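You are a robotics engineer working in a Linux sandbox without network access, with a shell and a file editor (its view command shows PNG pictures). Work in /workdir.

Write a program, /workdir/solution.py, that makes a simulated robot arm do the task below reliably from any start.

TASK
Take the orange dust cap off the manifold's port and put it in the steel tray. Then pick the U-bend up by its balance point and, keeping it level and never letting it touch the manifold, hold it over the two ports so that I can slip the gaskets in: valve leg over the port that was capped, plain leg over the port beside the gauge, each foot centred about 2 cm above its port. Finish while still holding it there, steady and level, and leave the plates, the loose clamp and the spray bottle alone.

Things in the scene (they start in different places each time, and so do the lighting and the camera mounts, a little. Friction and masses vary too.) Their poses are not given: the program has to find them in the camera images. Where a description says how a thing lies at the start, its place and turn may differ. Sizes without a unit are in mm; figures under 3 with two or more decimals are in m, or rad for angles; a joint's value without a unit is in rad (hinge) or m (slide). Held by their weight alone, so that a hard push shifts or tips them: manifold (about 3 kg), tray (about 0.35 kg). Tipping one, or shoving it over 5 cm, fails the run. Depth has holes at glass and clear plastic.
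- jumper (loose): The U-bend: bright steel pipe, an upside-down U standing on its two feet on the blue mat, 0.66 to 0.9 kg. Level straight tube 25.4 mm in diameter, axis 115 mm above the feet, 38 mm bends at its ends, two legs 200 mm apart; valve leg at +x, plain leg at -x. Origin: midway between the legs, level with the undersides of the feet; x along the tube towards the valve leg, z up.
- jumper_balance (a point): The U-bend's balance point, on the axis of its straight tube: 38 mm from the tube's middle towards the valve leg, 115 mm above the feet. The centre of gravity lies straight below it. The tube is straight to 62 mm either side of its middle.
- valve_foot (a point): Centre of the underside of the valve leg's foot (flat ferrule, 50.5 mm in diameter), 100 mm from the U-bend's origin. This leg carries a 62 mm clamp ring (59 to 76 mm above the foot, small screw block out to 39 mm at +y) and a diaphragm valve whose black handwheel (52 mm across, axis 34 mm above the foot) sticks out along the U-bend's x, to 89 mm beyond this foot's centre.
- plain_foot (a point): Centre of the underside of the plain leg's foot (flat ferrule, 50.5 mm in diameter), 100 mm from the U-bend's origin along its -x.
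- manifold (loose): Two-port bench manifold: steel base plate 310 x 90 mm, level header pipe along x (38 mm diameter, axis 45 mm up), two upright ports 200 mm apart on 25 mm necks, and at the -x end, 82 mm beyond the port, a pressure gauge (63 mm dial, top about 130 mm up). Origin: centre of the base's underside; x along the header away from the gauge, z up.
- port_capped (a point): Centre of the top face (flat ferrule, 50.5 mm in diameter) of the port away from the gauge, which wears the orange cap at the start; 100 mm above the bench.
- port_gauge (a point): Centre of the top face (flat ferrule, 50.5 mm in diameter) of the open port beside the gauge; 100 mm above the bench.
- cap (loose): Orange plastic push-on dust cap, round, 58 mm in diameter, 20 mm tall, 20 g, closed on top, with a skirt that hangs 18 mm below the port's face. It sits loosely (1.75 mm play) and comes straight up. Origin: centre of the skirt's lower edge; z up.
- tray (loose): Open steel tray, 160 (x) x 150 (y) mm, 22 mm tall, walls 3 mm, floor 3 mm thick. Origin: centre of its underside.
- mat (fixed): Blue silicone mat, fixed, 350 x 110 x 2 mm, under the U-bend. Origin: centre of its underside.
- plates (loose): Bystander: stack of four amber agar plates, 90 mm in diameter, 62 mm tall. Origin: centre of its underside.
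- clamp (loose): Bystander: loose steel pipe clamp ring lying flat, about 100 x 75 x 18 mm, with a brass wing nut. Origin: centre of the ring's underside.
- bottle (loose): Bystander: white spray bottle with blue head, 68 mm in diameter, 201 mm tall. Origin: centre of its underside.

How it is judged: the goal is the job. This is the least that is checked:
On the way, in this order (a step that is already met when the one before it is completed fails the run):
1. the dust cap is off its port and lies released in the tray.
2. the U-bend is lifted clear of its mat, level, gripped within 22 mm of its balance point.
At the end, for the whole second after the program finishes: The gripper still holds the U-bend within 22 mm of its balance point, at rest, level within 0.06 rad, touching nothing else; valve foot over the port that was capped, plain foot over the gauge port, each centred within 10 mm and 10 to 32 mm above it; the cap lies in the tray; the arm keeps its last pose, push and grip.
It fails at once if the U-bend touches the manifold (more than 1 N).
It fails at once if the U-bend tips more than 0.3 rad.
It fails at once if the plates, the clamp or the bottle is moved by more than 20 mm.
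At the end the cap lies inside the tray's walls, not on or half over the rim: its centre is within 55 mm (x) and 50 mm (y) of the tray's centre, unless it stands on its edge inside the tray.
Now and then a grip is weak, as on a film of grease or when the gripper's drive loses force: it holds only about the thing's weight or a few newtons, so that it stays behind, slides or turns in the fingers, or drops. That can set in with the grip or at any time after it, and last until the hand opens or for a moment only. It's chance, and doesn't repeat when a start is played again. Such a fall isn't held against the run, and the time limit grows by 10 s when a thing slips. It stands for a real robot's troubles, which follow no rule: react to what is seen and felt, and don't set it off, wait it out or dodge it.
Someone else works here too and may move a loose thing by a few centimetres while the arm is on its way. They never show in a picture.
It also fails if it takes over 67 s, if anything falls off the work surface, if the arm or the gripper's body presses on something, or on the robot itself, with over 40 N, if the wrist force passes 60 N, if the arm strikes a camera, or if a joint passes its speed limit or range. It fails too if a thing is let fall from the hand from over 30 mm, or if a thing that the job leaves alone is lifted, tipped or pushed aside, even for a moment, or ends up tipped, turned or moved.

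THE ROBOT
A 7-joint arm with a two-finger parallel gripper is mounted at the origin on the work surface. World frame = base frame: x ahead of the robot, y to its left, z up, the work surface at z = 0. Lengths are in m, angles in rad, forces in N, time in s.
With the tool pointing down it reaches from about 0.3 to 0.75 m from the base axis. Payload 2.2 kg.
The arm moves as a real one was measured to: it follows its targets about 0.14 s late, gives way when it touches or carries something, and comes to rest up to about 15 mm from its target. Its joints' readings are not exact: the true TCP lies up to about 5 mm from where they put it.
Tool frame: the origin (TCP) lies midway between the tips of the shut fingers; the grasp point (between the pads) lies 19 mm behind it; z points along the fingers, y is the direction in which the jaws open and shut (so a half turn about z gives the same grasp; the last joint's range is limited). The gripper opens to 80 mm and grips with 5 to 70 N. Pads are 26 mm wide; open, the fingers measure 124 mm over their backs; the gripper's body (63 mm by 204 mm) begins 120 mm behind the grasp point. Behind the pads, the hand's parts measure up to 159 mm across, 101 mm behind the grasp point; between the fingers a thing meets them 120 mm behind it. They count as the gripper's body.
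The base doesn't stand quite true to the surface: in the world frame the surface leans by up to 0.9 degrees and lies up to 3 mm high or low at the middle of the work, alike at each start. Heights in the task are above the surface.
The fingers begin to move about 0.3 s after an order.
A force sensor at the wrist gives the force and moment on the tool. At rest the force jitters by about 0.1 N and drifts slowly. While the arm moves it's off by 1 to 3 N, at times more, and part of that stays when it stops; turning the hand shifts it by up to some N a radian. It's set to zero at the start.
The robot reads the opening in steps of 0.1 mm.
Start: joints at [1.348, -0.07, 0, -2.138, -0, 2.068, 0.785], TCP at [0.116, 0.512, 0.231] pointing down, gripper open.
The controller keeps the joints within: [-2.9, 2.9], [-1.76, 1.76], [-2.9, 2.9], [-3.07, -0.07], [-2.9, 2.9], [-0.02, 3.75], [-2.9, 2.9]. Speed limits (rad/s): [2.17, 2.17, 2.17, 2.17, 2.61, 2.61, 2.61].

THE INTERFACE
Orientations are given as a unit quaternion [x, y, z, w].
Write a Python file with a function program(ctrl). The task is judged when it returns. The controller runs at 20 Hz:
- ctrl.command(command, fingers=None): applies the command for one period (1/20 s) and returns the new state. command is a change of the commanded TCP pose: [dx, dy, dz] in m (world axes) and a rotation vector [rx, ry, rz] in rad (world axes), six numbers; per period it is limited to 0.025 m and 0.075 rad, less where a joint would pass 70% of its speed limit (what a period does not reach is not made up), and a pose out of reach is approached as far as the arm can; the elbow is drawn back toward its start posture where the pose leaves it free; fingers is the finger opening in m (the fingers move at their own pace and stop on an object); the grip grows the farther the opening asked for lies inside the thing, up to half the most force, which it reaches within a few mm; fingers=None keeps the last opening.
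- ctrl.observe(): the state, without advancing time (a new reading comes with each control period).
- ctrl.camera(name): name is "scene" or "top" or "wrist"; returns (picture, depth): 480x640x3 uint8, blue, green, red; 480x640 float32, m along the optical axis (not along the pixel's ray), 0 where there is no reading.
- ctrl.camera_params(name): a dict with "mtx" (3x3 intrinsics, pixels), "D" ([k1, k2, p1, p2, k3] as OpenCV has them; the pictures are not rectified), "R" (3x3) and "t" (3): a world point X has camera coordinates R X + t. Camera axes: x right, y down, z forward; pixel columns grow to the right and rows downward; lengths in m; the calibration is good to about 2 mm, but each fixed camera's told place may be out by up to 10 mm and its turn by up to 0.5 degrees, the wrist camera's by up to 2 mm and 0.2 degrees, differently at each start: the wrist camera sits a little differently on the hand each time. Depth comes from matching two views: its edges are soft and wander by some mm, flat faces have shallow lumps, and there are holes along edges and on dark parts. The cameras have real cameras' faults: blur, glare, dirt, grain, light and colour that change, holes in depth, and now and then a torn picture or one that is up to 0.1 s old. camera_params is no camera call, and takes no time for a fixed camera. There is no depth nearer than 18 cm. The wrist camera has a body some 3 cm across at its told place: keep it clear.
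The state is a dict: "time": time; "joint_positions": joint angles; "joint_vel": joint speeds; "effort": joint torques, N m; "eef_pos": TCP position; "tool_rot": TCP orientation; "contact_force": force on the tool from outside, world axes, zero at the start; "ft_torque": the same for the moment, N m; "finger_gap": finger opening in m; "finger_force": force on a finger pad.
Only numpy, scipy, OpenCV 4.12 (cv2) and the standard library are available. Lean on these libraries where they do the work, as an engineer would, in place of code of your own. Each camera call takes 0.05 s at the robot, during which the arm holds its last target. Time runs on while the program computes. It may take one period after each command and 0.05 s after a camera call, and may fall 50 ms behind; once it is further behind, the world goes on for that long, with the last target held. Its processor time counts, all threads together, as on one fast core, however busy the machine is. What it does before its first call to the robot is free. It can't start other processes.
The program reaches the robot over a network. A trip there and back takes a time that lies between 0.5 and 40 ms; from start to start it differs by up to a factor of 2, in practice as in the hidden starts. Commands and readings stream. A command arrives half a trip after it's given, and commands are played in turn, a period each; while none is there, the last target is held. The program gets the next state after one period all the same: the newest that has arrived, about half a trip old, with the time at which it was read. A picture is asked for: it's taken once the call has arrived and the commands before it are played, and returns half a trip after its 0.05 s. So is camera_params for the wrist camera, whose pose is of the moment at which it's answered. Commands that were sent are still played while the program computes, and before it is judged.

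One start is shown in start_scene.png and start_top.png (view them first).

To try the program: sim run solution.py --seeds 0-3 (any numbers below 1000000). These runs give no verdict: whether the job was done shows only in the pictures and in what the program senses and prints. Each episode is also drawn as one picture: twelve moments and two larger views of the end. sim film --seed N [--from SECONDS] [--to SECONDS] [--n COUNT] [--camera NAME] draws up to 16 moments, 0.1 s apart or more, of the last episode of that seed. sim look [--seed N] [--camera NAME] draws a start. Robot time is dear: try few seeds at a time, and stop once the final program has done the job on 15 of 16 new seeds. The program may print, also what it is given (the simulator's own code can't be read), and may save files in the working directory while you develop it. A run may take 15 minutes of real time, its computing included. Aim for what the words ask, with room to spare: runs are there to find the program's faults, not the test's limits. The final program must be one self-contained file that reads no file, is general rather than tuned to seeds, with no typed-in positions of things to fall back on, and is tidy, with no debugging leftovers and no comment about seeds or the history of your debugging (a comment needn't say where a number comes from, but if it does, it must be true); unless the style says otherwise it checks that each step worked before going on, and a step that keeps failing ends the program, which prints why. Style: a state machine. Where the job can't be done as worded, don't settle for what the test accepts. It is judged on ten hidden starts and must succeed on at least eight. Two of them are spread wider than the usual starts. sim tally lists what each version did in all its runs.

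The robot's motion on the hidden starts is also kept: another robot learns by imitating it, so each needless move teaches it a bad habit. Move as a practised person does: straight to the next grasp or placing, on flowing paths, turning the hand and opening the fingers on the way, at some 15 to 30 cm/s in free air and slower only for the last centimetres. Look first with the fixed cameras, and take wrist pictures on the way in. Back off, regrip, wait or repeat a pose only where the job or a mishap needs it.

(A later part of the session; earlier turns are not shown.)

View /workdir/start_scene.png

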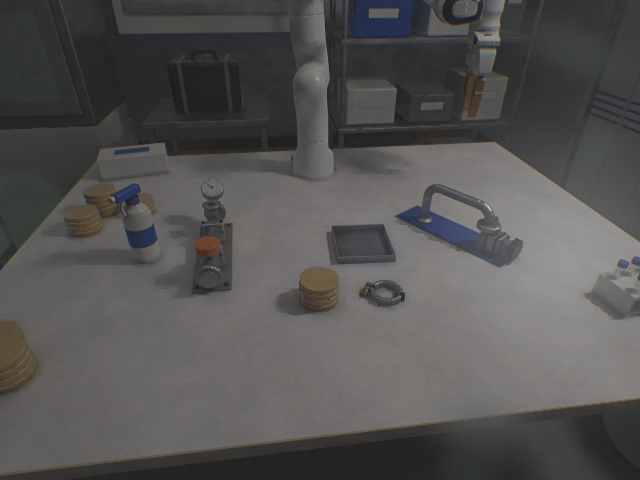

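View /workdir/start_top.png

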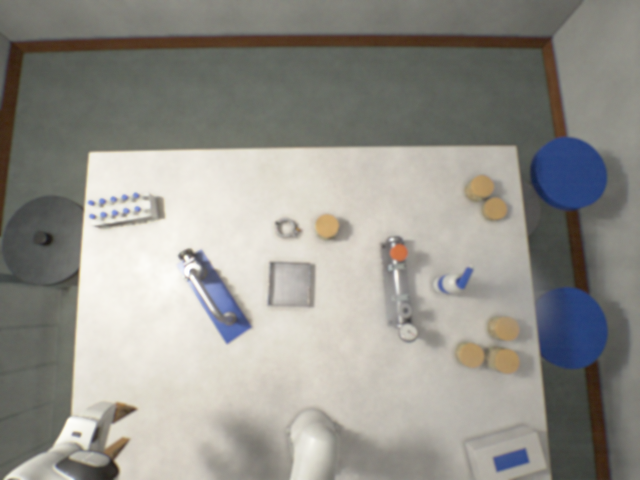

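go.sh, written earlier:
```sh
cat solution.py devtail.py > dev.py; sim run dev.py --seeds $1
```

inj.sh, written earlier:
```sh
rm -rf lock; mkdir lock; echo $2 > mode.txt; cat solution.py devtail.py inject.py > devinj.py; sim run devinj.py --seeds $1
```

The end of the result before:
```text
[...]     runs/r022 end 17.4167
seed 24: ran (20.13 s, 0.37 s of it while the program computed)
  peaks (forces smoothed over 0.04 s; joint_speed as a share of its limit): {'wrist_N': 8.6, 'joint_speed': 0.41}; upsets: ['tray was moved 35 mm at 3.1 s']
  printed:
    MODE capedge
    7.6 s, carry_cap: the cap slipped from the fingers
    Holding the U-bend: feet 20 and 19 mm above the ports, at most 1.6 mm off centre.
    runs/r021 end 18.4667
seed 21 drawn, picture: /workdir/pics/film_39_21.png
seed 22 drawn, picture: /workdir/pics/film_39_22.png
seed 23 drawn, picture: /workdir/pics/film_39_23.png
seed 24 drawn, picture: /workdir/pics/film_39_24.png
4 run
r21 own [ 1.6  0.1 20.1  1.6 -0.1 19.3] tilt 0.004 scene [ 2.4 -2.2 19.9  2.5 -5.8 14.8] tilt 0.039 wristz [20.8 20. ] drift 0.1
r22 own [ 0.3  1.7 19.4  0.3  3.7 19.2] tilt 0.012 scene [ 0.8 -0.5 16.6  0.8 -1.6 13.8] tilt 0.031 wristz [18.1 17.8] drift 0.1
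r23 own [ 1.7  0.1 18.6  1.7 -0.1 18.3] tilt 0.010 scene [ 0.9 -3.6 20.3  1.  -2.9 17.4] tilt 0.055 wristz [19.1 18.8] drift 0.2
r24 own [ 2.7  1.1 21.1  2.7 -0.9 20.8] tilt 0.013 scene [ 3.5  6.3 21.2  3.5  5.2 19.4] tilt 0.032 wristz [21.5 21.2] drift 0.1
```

```bash
cd /workdir; sim run solution.py --seeds 1000-1007
```

```text
seed 1000: ran (19.27 s, 0.17 s of it while the program computed)
  peaks (forces smoothed over 0.04 s; joint_speed as a share of its limit): {'wrist_N': 9.41, 'joint_speed': 0.42}; upsets: ['tray was moved 30 mm at 2.2 s']
  printed:
    Holding the U-bend: feet 20 and 20 mm above the ports, at most 1.6 mm off centre.
seed 1001: ran (19.79 s, 0.19 s of it while the program computed)
  peaks (forces smoothed over 0.04 s; joint_speed as a share of its limit): {'wrist_N': 8.3, 'joint_speed': 0.4}; upsets: ['tray was moved 31 mm at 7.6 s']
  printed:
    Holding the U-bend: feet 19 and 18 mm above the ports, at most 1.7 mm off centre.
seed 1002: ran (20.17 s, 0.15 s of it while the program computed)
  peaks (forces smoothed over 0.04 s; joint_speed as a share of its limit): {'wrist_N': 8.42, 'joint_speed': 0.45}
  printed:
    Holding the U-bend: feet 21 and 21 mm above the ports, at most 2.6 mm off centre.
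seed 1003: ran (20.82 s, 0.17 s of it while the program computed)
  peaks (forces smoothed over 0.04 s; joint_speed as a share of its limit): {'wrist_N': 8.27, 'joint_speed': 0.52}; upsets: ['tray was moved 34 mm at 2.1 s']
  printed:
    5.8 s, carry_cap: the grip has gone limp
    Holding the U-bend: feet 20 and 19 mm above the ports, at most 3.1 mm off centre.
seed 1004: ran (19.3 s, 0.13 s of it while the program computed)
  peaks (forces smoothed over 0.04 s; joint_speed as a share of its limit): {'wrist_N': 10.05, 'joint_speed': 0.39}; upsets: ['tray was moved 32 mm at 3.1 s']
  printed:
    Holding the U-bend: feet 20 and 20 mm above the ports, at most 1.5 mm off centre.
seed 1005: ran (17.21 s, 0.16 s of it while the program computed)
  peaks (forces smoothed over 0.04 s; joint_speed as a share of its limit): {'wrist_N': 9.31, 'joint_speed': 0.38}
  printed:
    Holding the U-bend: feet 20 and 20 mm above the ports, at most 1.6 mm off centre.
seed 1006: ran (19.3 s, 0.23 s of it while the program computed)
  peaks (forces smoothed over 0.04 s; joint_speed as a share of its limit): {'wrist_N': 9.5, 'joint_speed': 0.4}; upsets: ['tray was moved 27 mm at 7.4 s']
  printed:
    Holding the U-bend: feet 19 and 19 mm above the ports, at most 1.7 mm off centre.
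seed 1007: ran (17.5 s, 0.17 s of it while the program computed)
  peaks (forces smoothed over 0.04 s; joint_speed as a share of its limit): {'wrist_N': 8.44, 'joint_speed': 0.37}; upsets: ['tray was moved 19 mm at 2.7 s']
  printed:
    Holding the U-bend: feet 19 and 19 mm above the ports, at most 3.7 mm off centre.
seed 1000 drawn, picture: /workdir/pics/film_47_1000.png
seed 1001 drawn, picture: /workdir/pics/film_47_1001.png
seed 1002 drawn, picture: /workdir/pics/film_47_1002.png
seed 1003 drawn, picture: /workdir/pics/film_47_1003.png
seed 1004 drawn, picture: /workdir/pics/film_47_1004.png
seed 1005 drawn, picture: /workdir/pics/film_47_1005.png
seed 1006 drawn, picture: /workdir/pics/film_47_1006.png
seed 1007 drawn, picture: /workdir/pics/film_47_1007.png
8 run
```

```bash
cd /workdir; sim run solution.py --seeds 1008-1015 | grep -v drawn; python3 - <<'E'
import cv2,glob,numpy as np
fs=sorted(glob.glob('pics/film_*_10??.png'),key=lambda f:f[-8:])
ims=[cv2.resize(cv2.imread(f)[675:],None,fx=.75,fy=.75,interpolation=cv2.INTER_AREA) for f in fs]
for k in (0,8): cv2.imwrite(f'm_end{k}.png',np.vstack([np.hstack(ims[i:i+2]) for i in range(k,k+8,2)]))
E
```

View /workdir/m_end0.png

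View /workdir/m_end8.png

```text
seed 1008: ran (19.9 s, 0.23 s of it while the program computed)
  peaks (forces smoothed over 0.04 s; joint_speed as a share of its limit): {'wrist_N': 8.97, 'joint_speed': 0.37}; upsets: ['tray was moved 19 mm at 3.5 s']
  printed:
    Holding the U-bend: feet 20 and 20 mm above the ports, at most 1.2 mm off centre.
seed 1009: ran (19.94 s, 0.22 s of it while the program computed)
  peaks (forces smoothed over 0.04 s; joint_speed as a share of its limit): {'wrist_N': 7.7, 'joint_speed': 0.43}; upsets: ['tray was moved 32 mm at 7.2 s']
  printed:
    Holding the U-bend: feet 20 and 20 mm above the ports, at most 1.3 mm off centre.
seed 1010: ran (18.86 s, 0.18 s of it while the program computed)
  peaks (forces smoothed over 0.04 s; joint_speed as a share of its limit): {'wrist_N': 8.86, 'joint_speed': 0.42}
  printed:
    Holding the U-bend: feet 19 and 20 mm above the ports, at most 2.6 mm off centre.
seed 1011: ran (19.57 s, 0.17 s of it while the program computed)
  peaks (forces smoothed over 0.04 s; joint_speed as a share of its limit): {'wrist_N': 8.86, 'joint_speed': 0.37}; upsets: ['tray was moved 32 mm at 6.9 s']
  printed:
    Holding the U-bend: feet 18 and 19 mm above the ports, at most 1.0 mm off centre.
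seed 1012: ran (19.67 s, 0.16 s of it while the program computed)
  peaks (forces smoothed over 0.04 s; joint_speed as a share of its limit): {'wrist_N': 8.83, 'joint_speed': 0.32}
  printed:
    7.2 s, carry_cap: the thing has just moved
    Holding the U-bend: feet 18 and 18 mm above the ports, at most 3.6 mm off centre.
seed 1013: ran (20.05 s, 0.18 s of it while the program computed)
  peaks (forces smoothed over 0.04 s; joint_speed as a share of its limit): {'wrist_N': 8.41, 'joint_speed': 0.41}; upsets: ['tray was moved 30 mm at 7.3 s']
  printed:
    Holding the U-bend: feet 20 and 18 mm above the ports, at most 2.6 mm off centre.
seed 1014: ran (24.87 s, 0.18 s of it while the program computed)
  peaks (forces smoothed over 0.04 s; joint_speed as a share of its limit): {'wrist_N': 8.98, 'joint_speed': 0.51}
  printed:
    13.6 s, lift_bend: the U-bend is sliding or turning in the fingers
    Holding the U-bend: feet 19 and 20 mm above the ports, at most 0.8 mm off centre.
seed 1015: ran (19.72 s, 0.17 s of it while the program computed)
  peaks (forces smoothed over 0.04 s; joint_speed as a share of its limit): {'wrist_N': 9.78, 'joint_speed': 0.48}; upsets: ['tray was moved 29 mm at 2.9 s']
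  printed:
    Holding the U-bend: feet 21 and 21 mm above the ports, at most 1.2 mm off centre.
8 run
```

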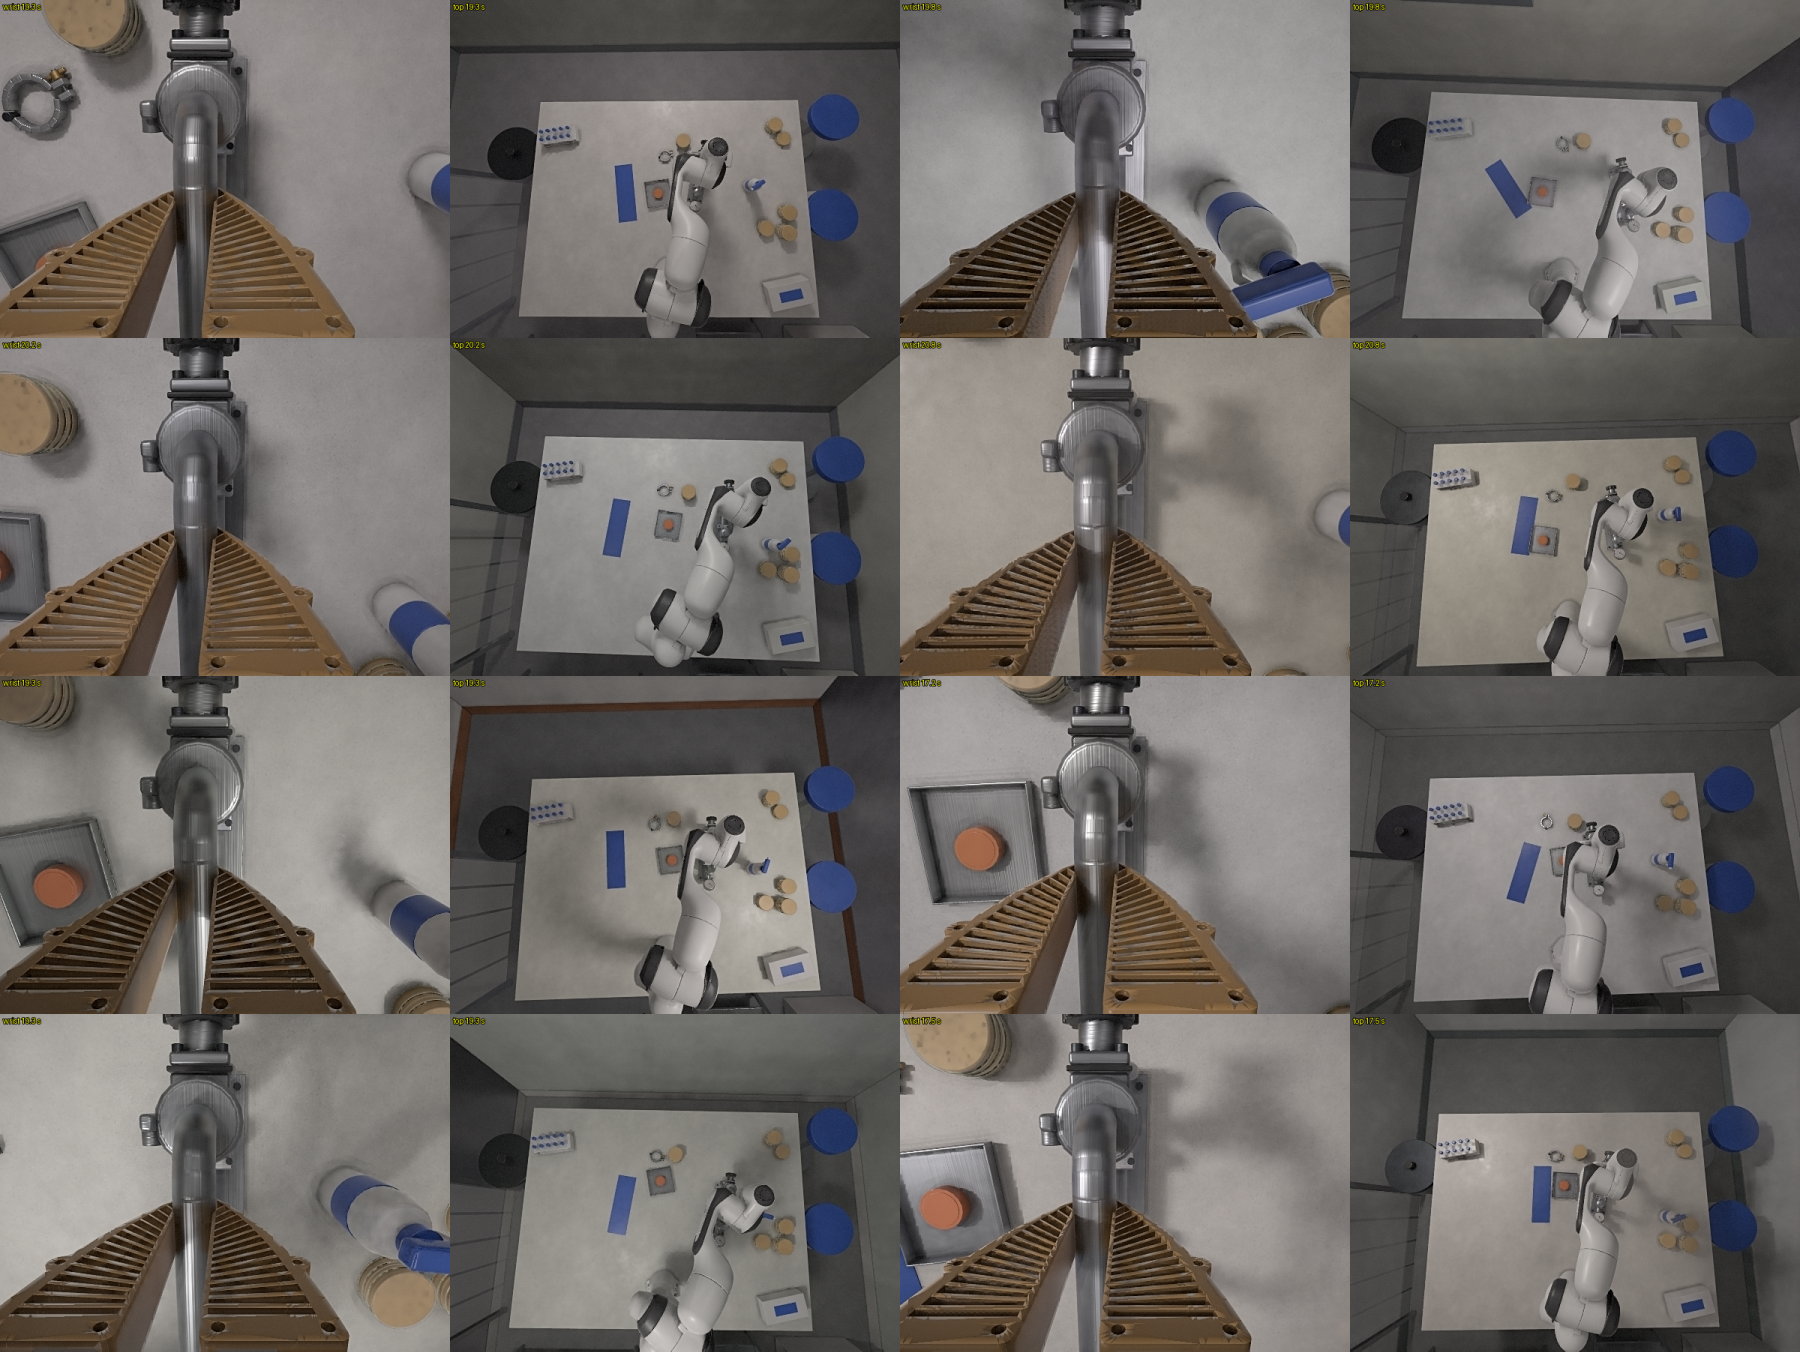

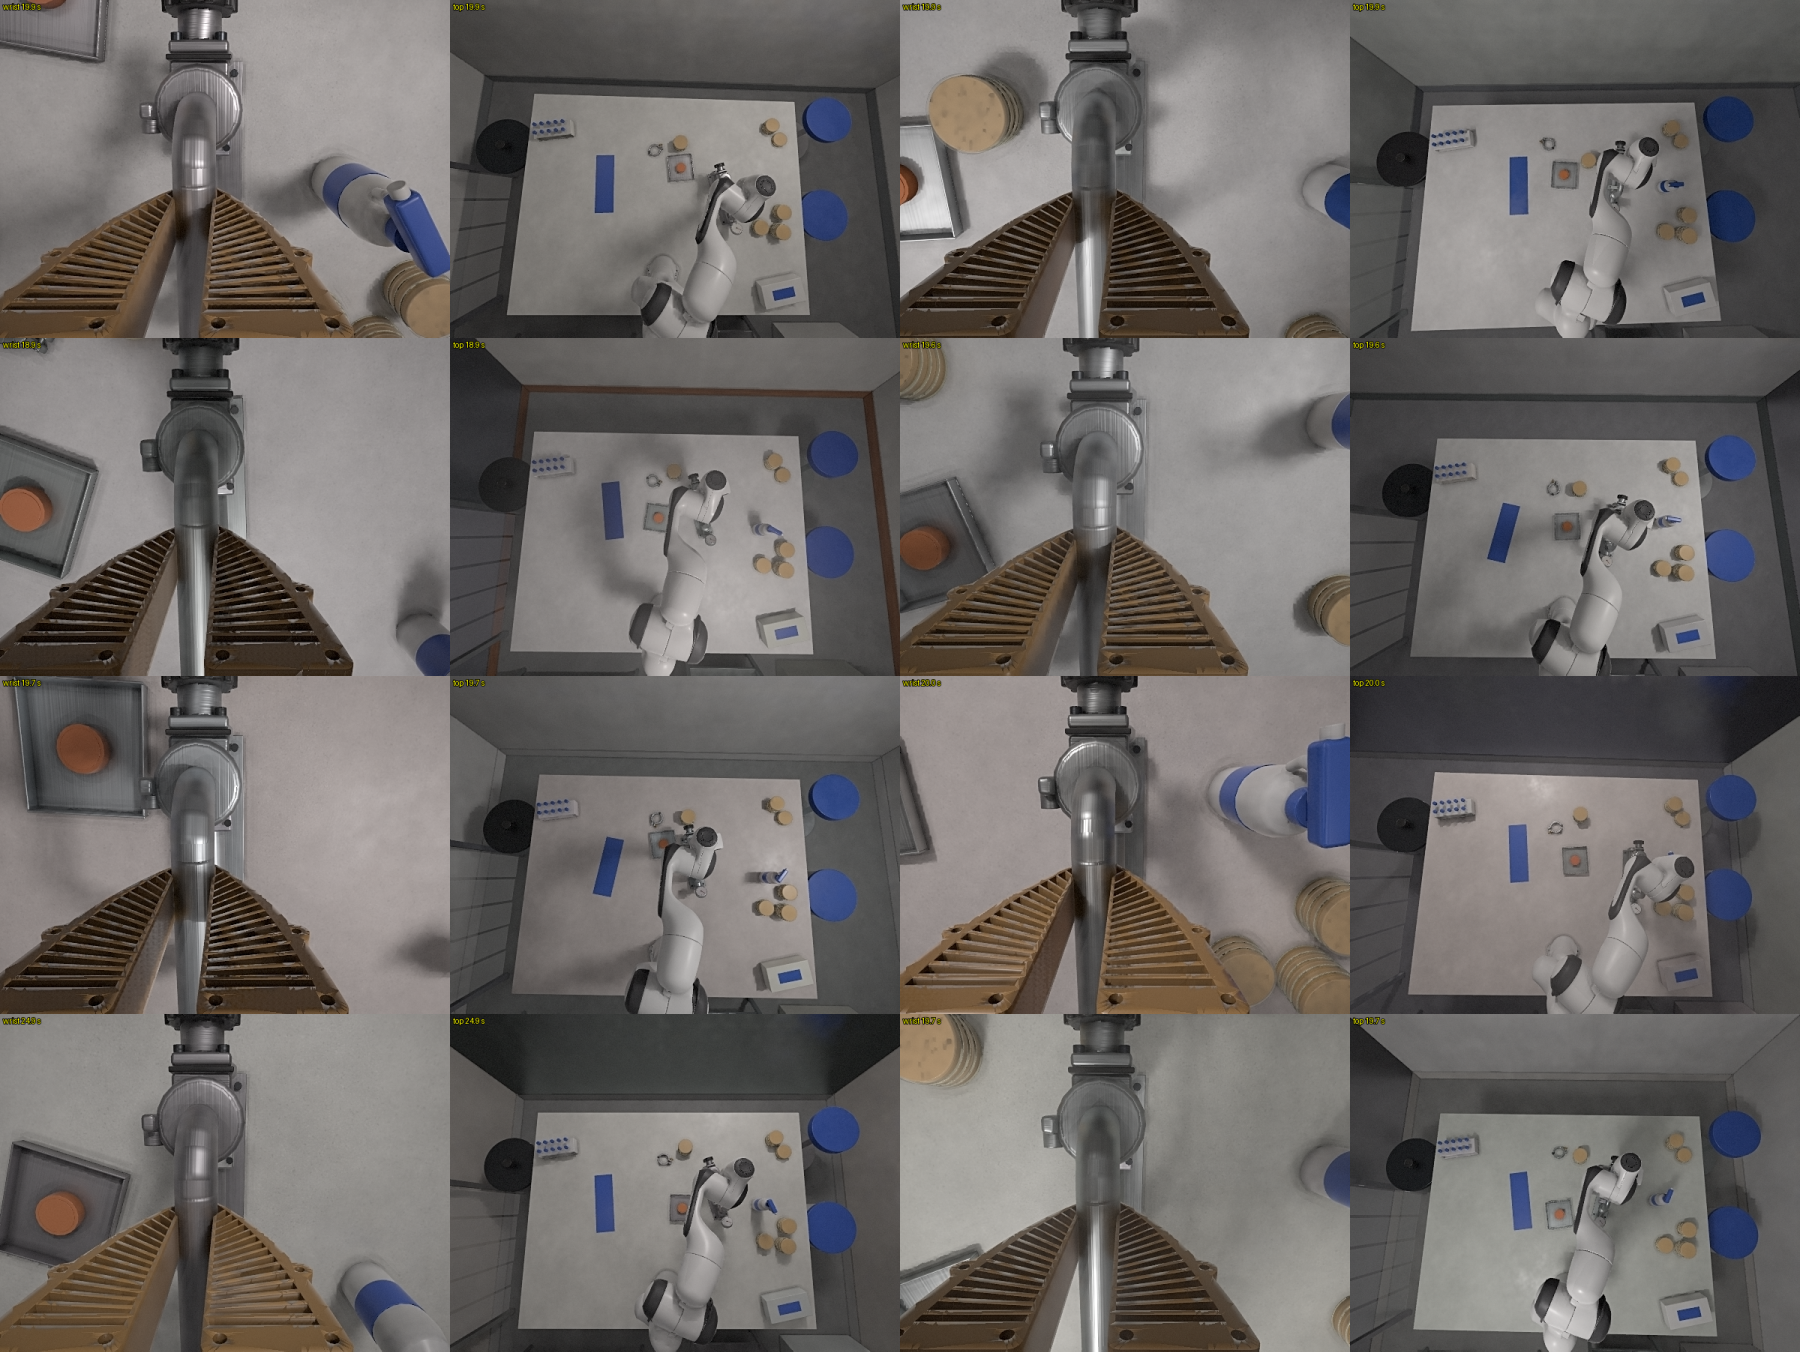

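```bash
cd /workdir; sim film --seed 1012 --from 5.8 --to 9.1 --n 12 --camera wrist; sim tally | tail -15; mkdir -p dev && mv grab.py ex1.py lib0.py p1.py v.py t[0-9]*.py an.py dev.py devinj.py devtail.py inject.py go.sh inj.sh mode.txt limp.txt lock m_*.png data runs dev/; rm -rf __pycache__; ls; grep -n "open(\|seed\|pickle" solution.py
```

```text
picture: /workdir/pics/part_1_1012.png
version 1, grab.py: 1 runs, on seeds 0; peak wrist force 0 N, highest fall 0 mm, largest shift of a thing to be left alone 0 mm
version 2, grab.py: 11 runs, on seeds 1-11; peak wrist force 0 N, highest fall 0 mm, largest shift of a thing to be left alone 0 mm
version 3, ex1.py: 1 runs, on seeds 0; peak wrist force 2 N, highest fall 0 mm, largest shift of a thing to be left alone 0 mm
version 4, ex1.py: 1 runs, on seeds 0; peak wrist force 2 N, highest fall 0 mm, largest shift of a thing to be left alone 0 mm
version 5, dev.py: 5 runs, on seeds 0-4; peak wrist force 11 N, highest fall 1 mm, largest shift of a thing to be left alone 0 mm
version 6, dev.py: 4 runs, on seeds 5-8; peak wrist force 10 N, highest fall 3 mm, largest shift of a thing to be left alone 0 mm
version 7, dev.py: 4 runs, on seeds 9-12; peak wrist force 10 N, highest fall 2 mm, largest shift of a thing to be left alone 0 mm
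version 8, devinj.py: 4 runs, on seeds 13-16; peak wrist force 10 N, highest fall 58 mm, largest shift of a thing to be left alone 0 mm
version 9, devinj.py: 4 runs, on seeds 17-20; peak wrist force 13 N, highest fall 88 mm, largest shift of a thing to be left alone 0 mm
version 10, devinj.py: 4 runs, on seeds 21-24; peak wrist force 10 N, highest fall 57 mm, largest shift of a thing to be left alone 0 mm
version 11, solution.py as it stands: 16 runs, on seeds 1000-1015; peak wrist force 10 N, highest fall 7 mm, largest shift of a thing to be left alone 0 mm
dev
pics
solution.py
start_scene.png
start_top.png
```

View /workdir/pics/part_1_1012.png

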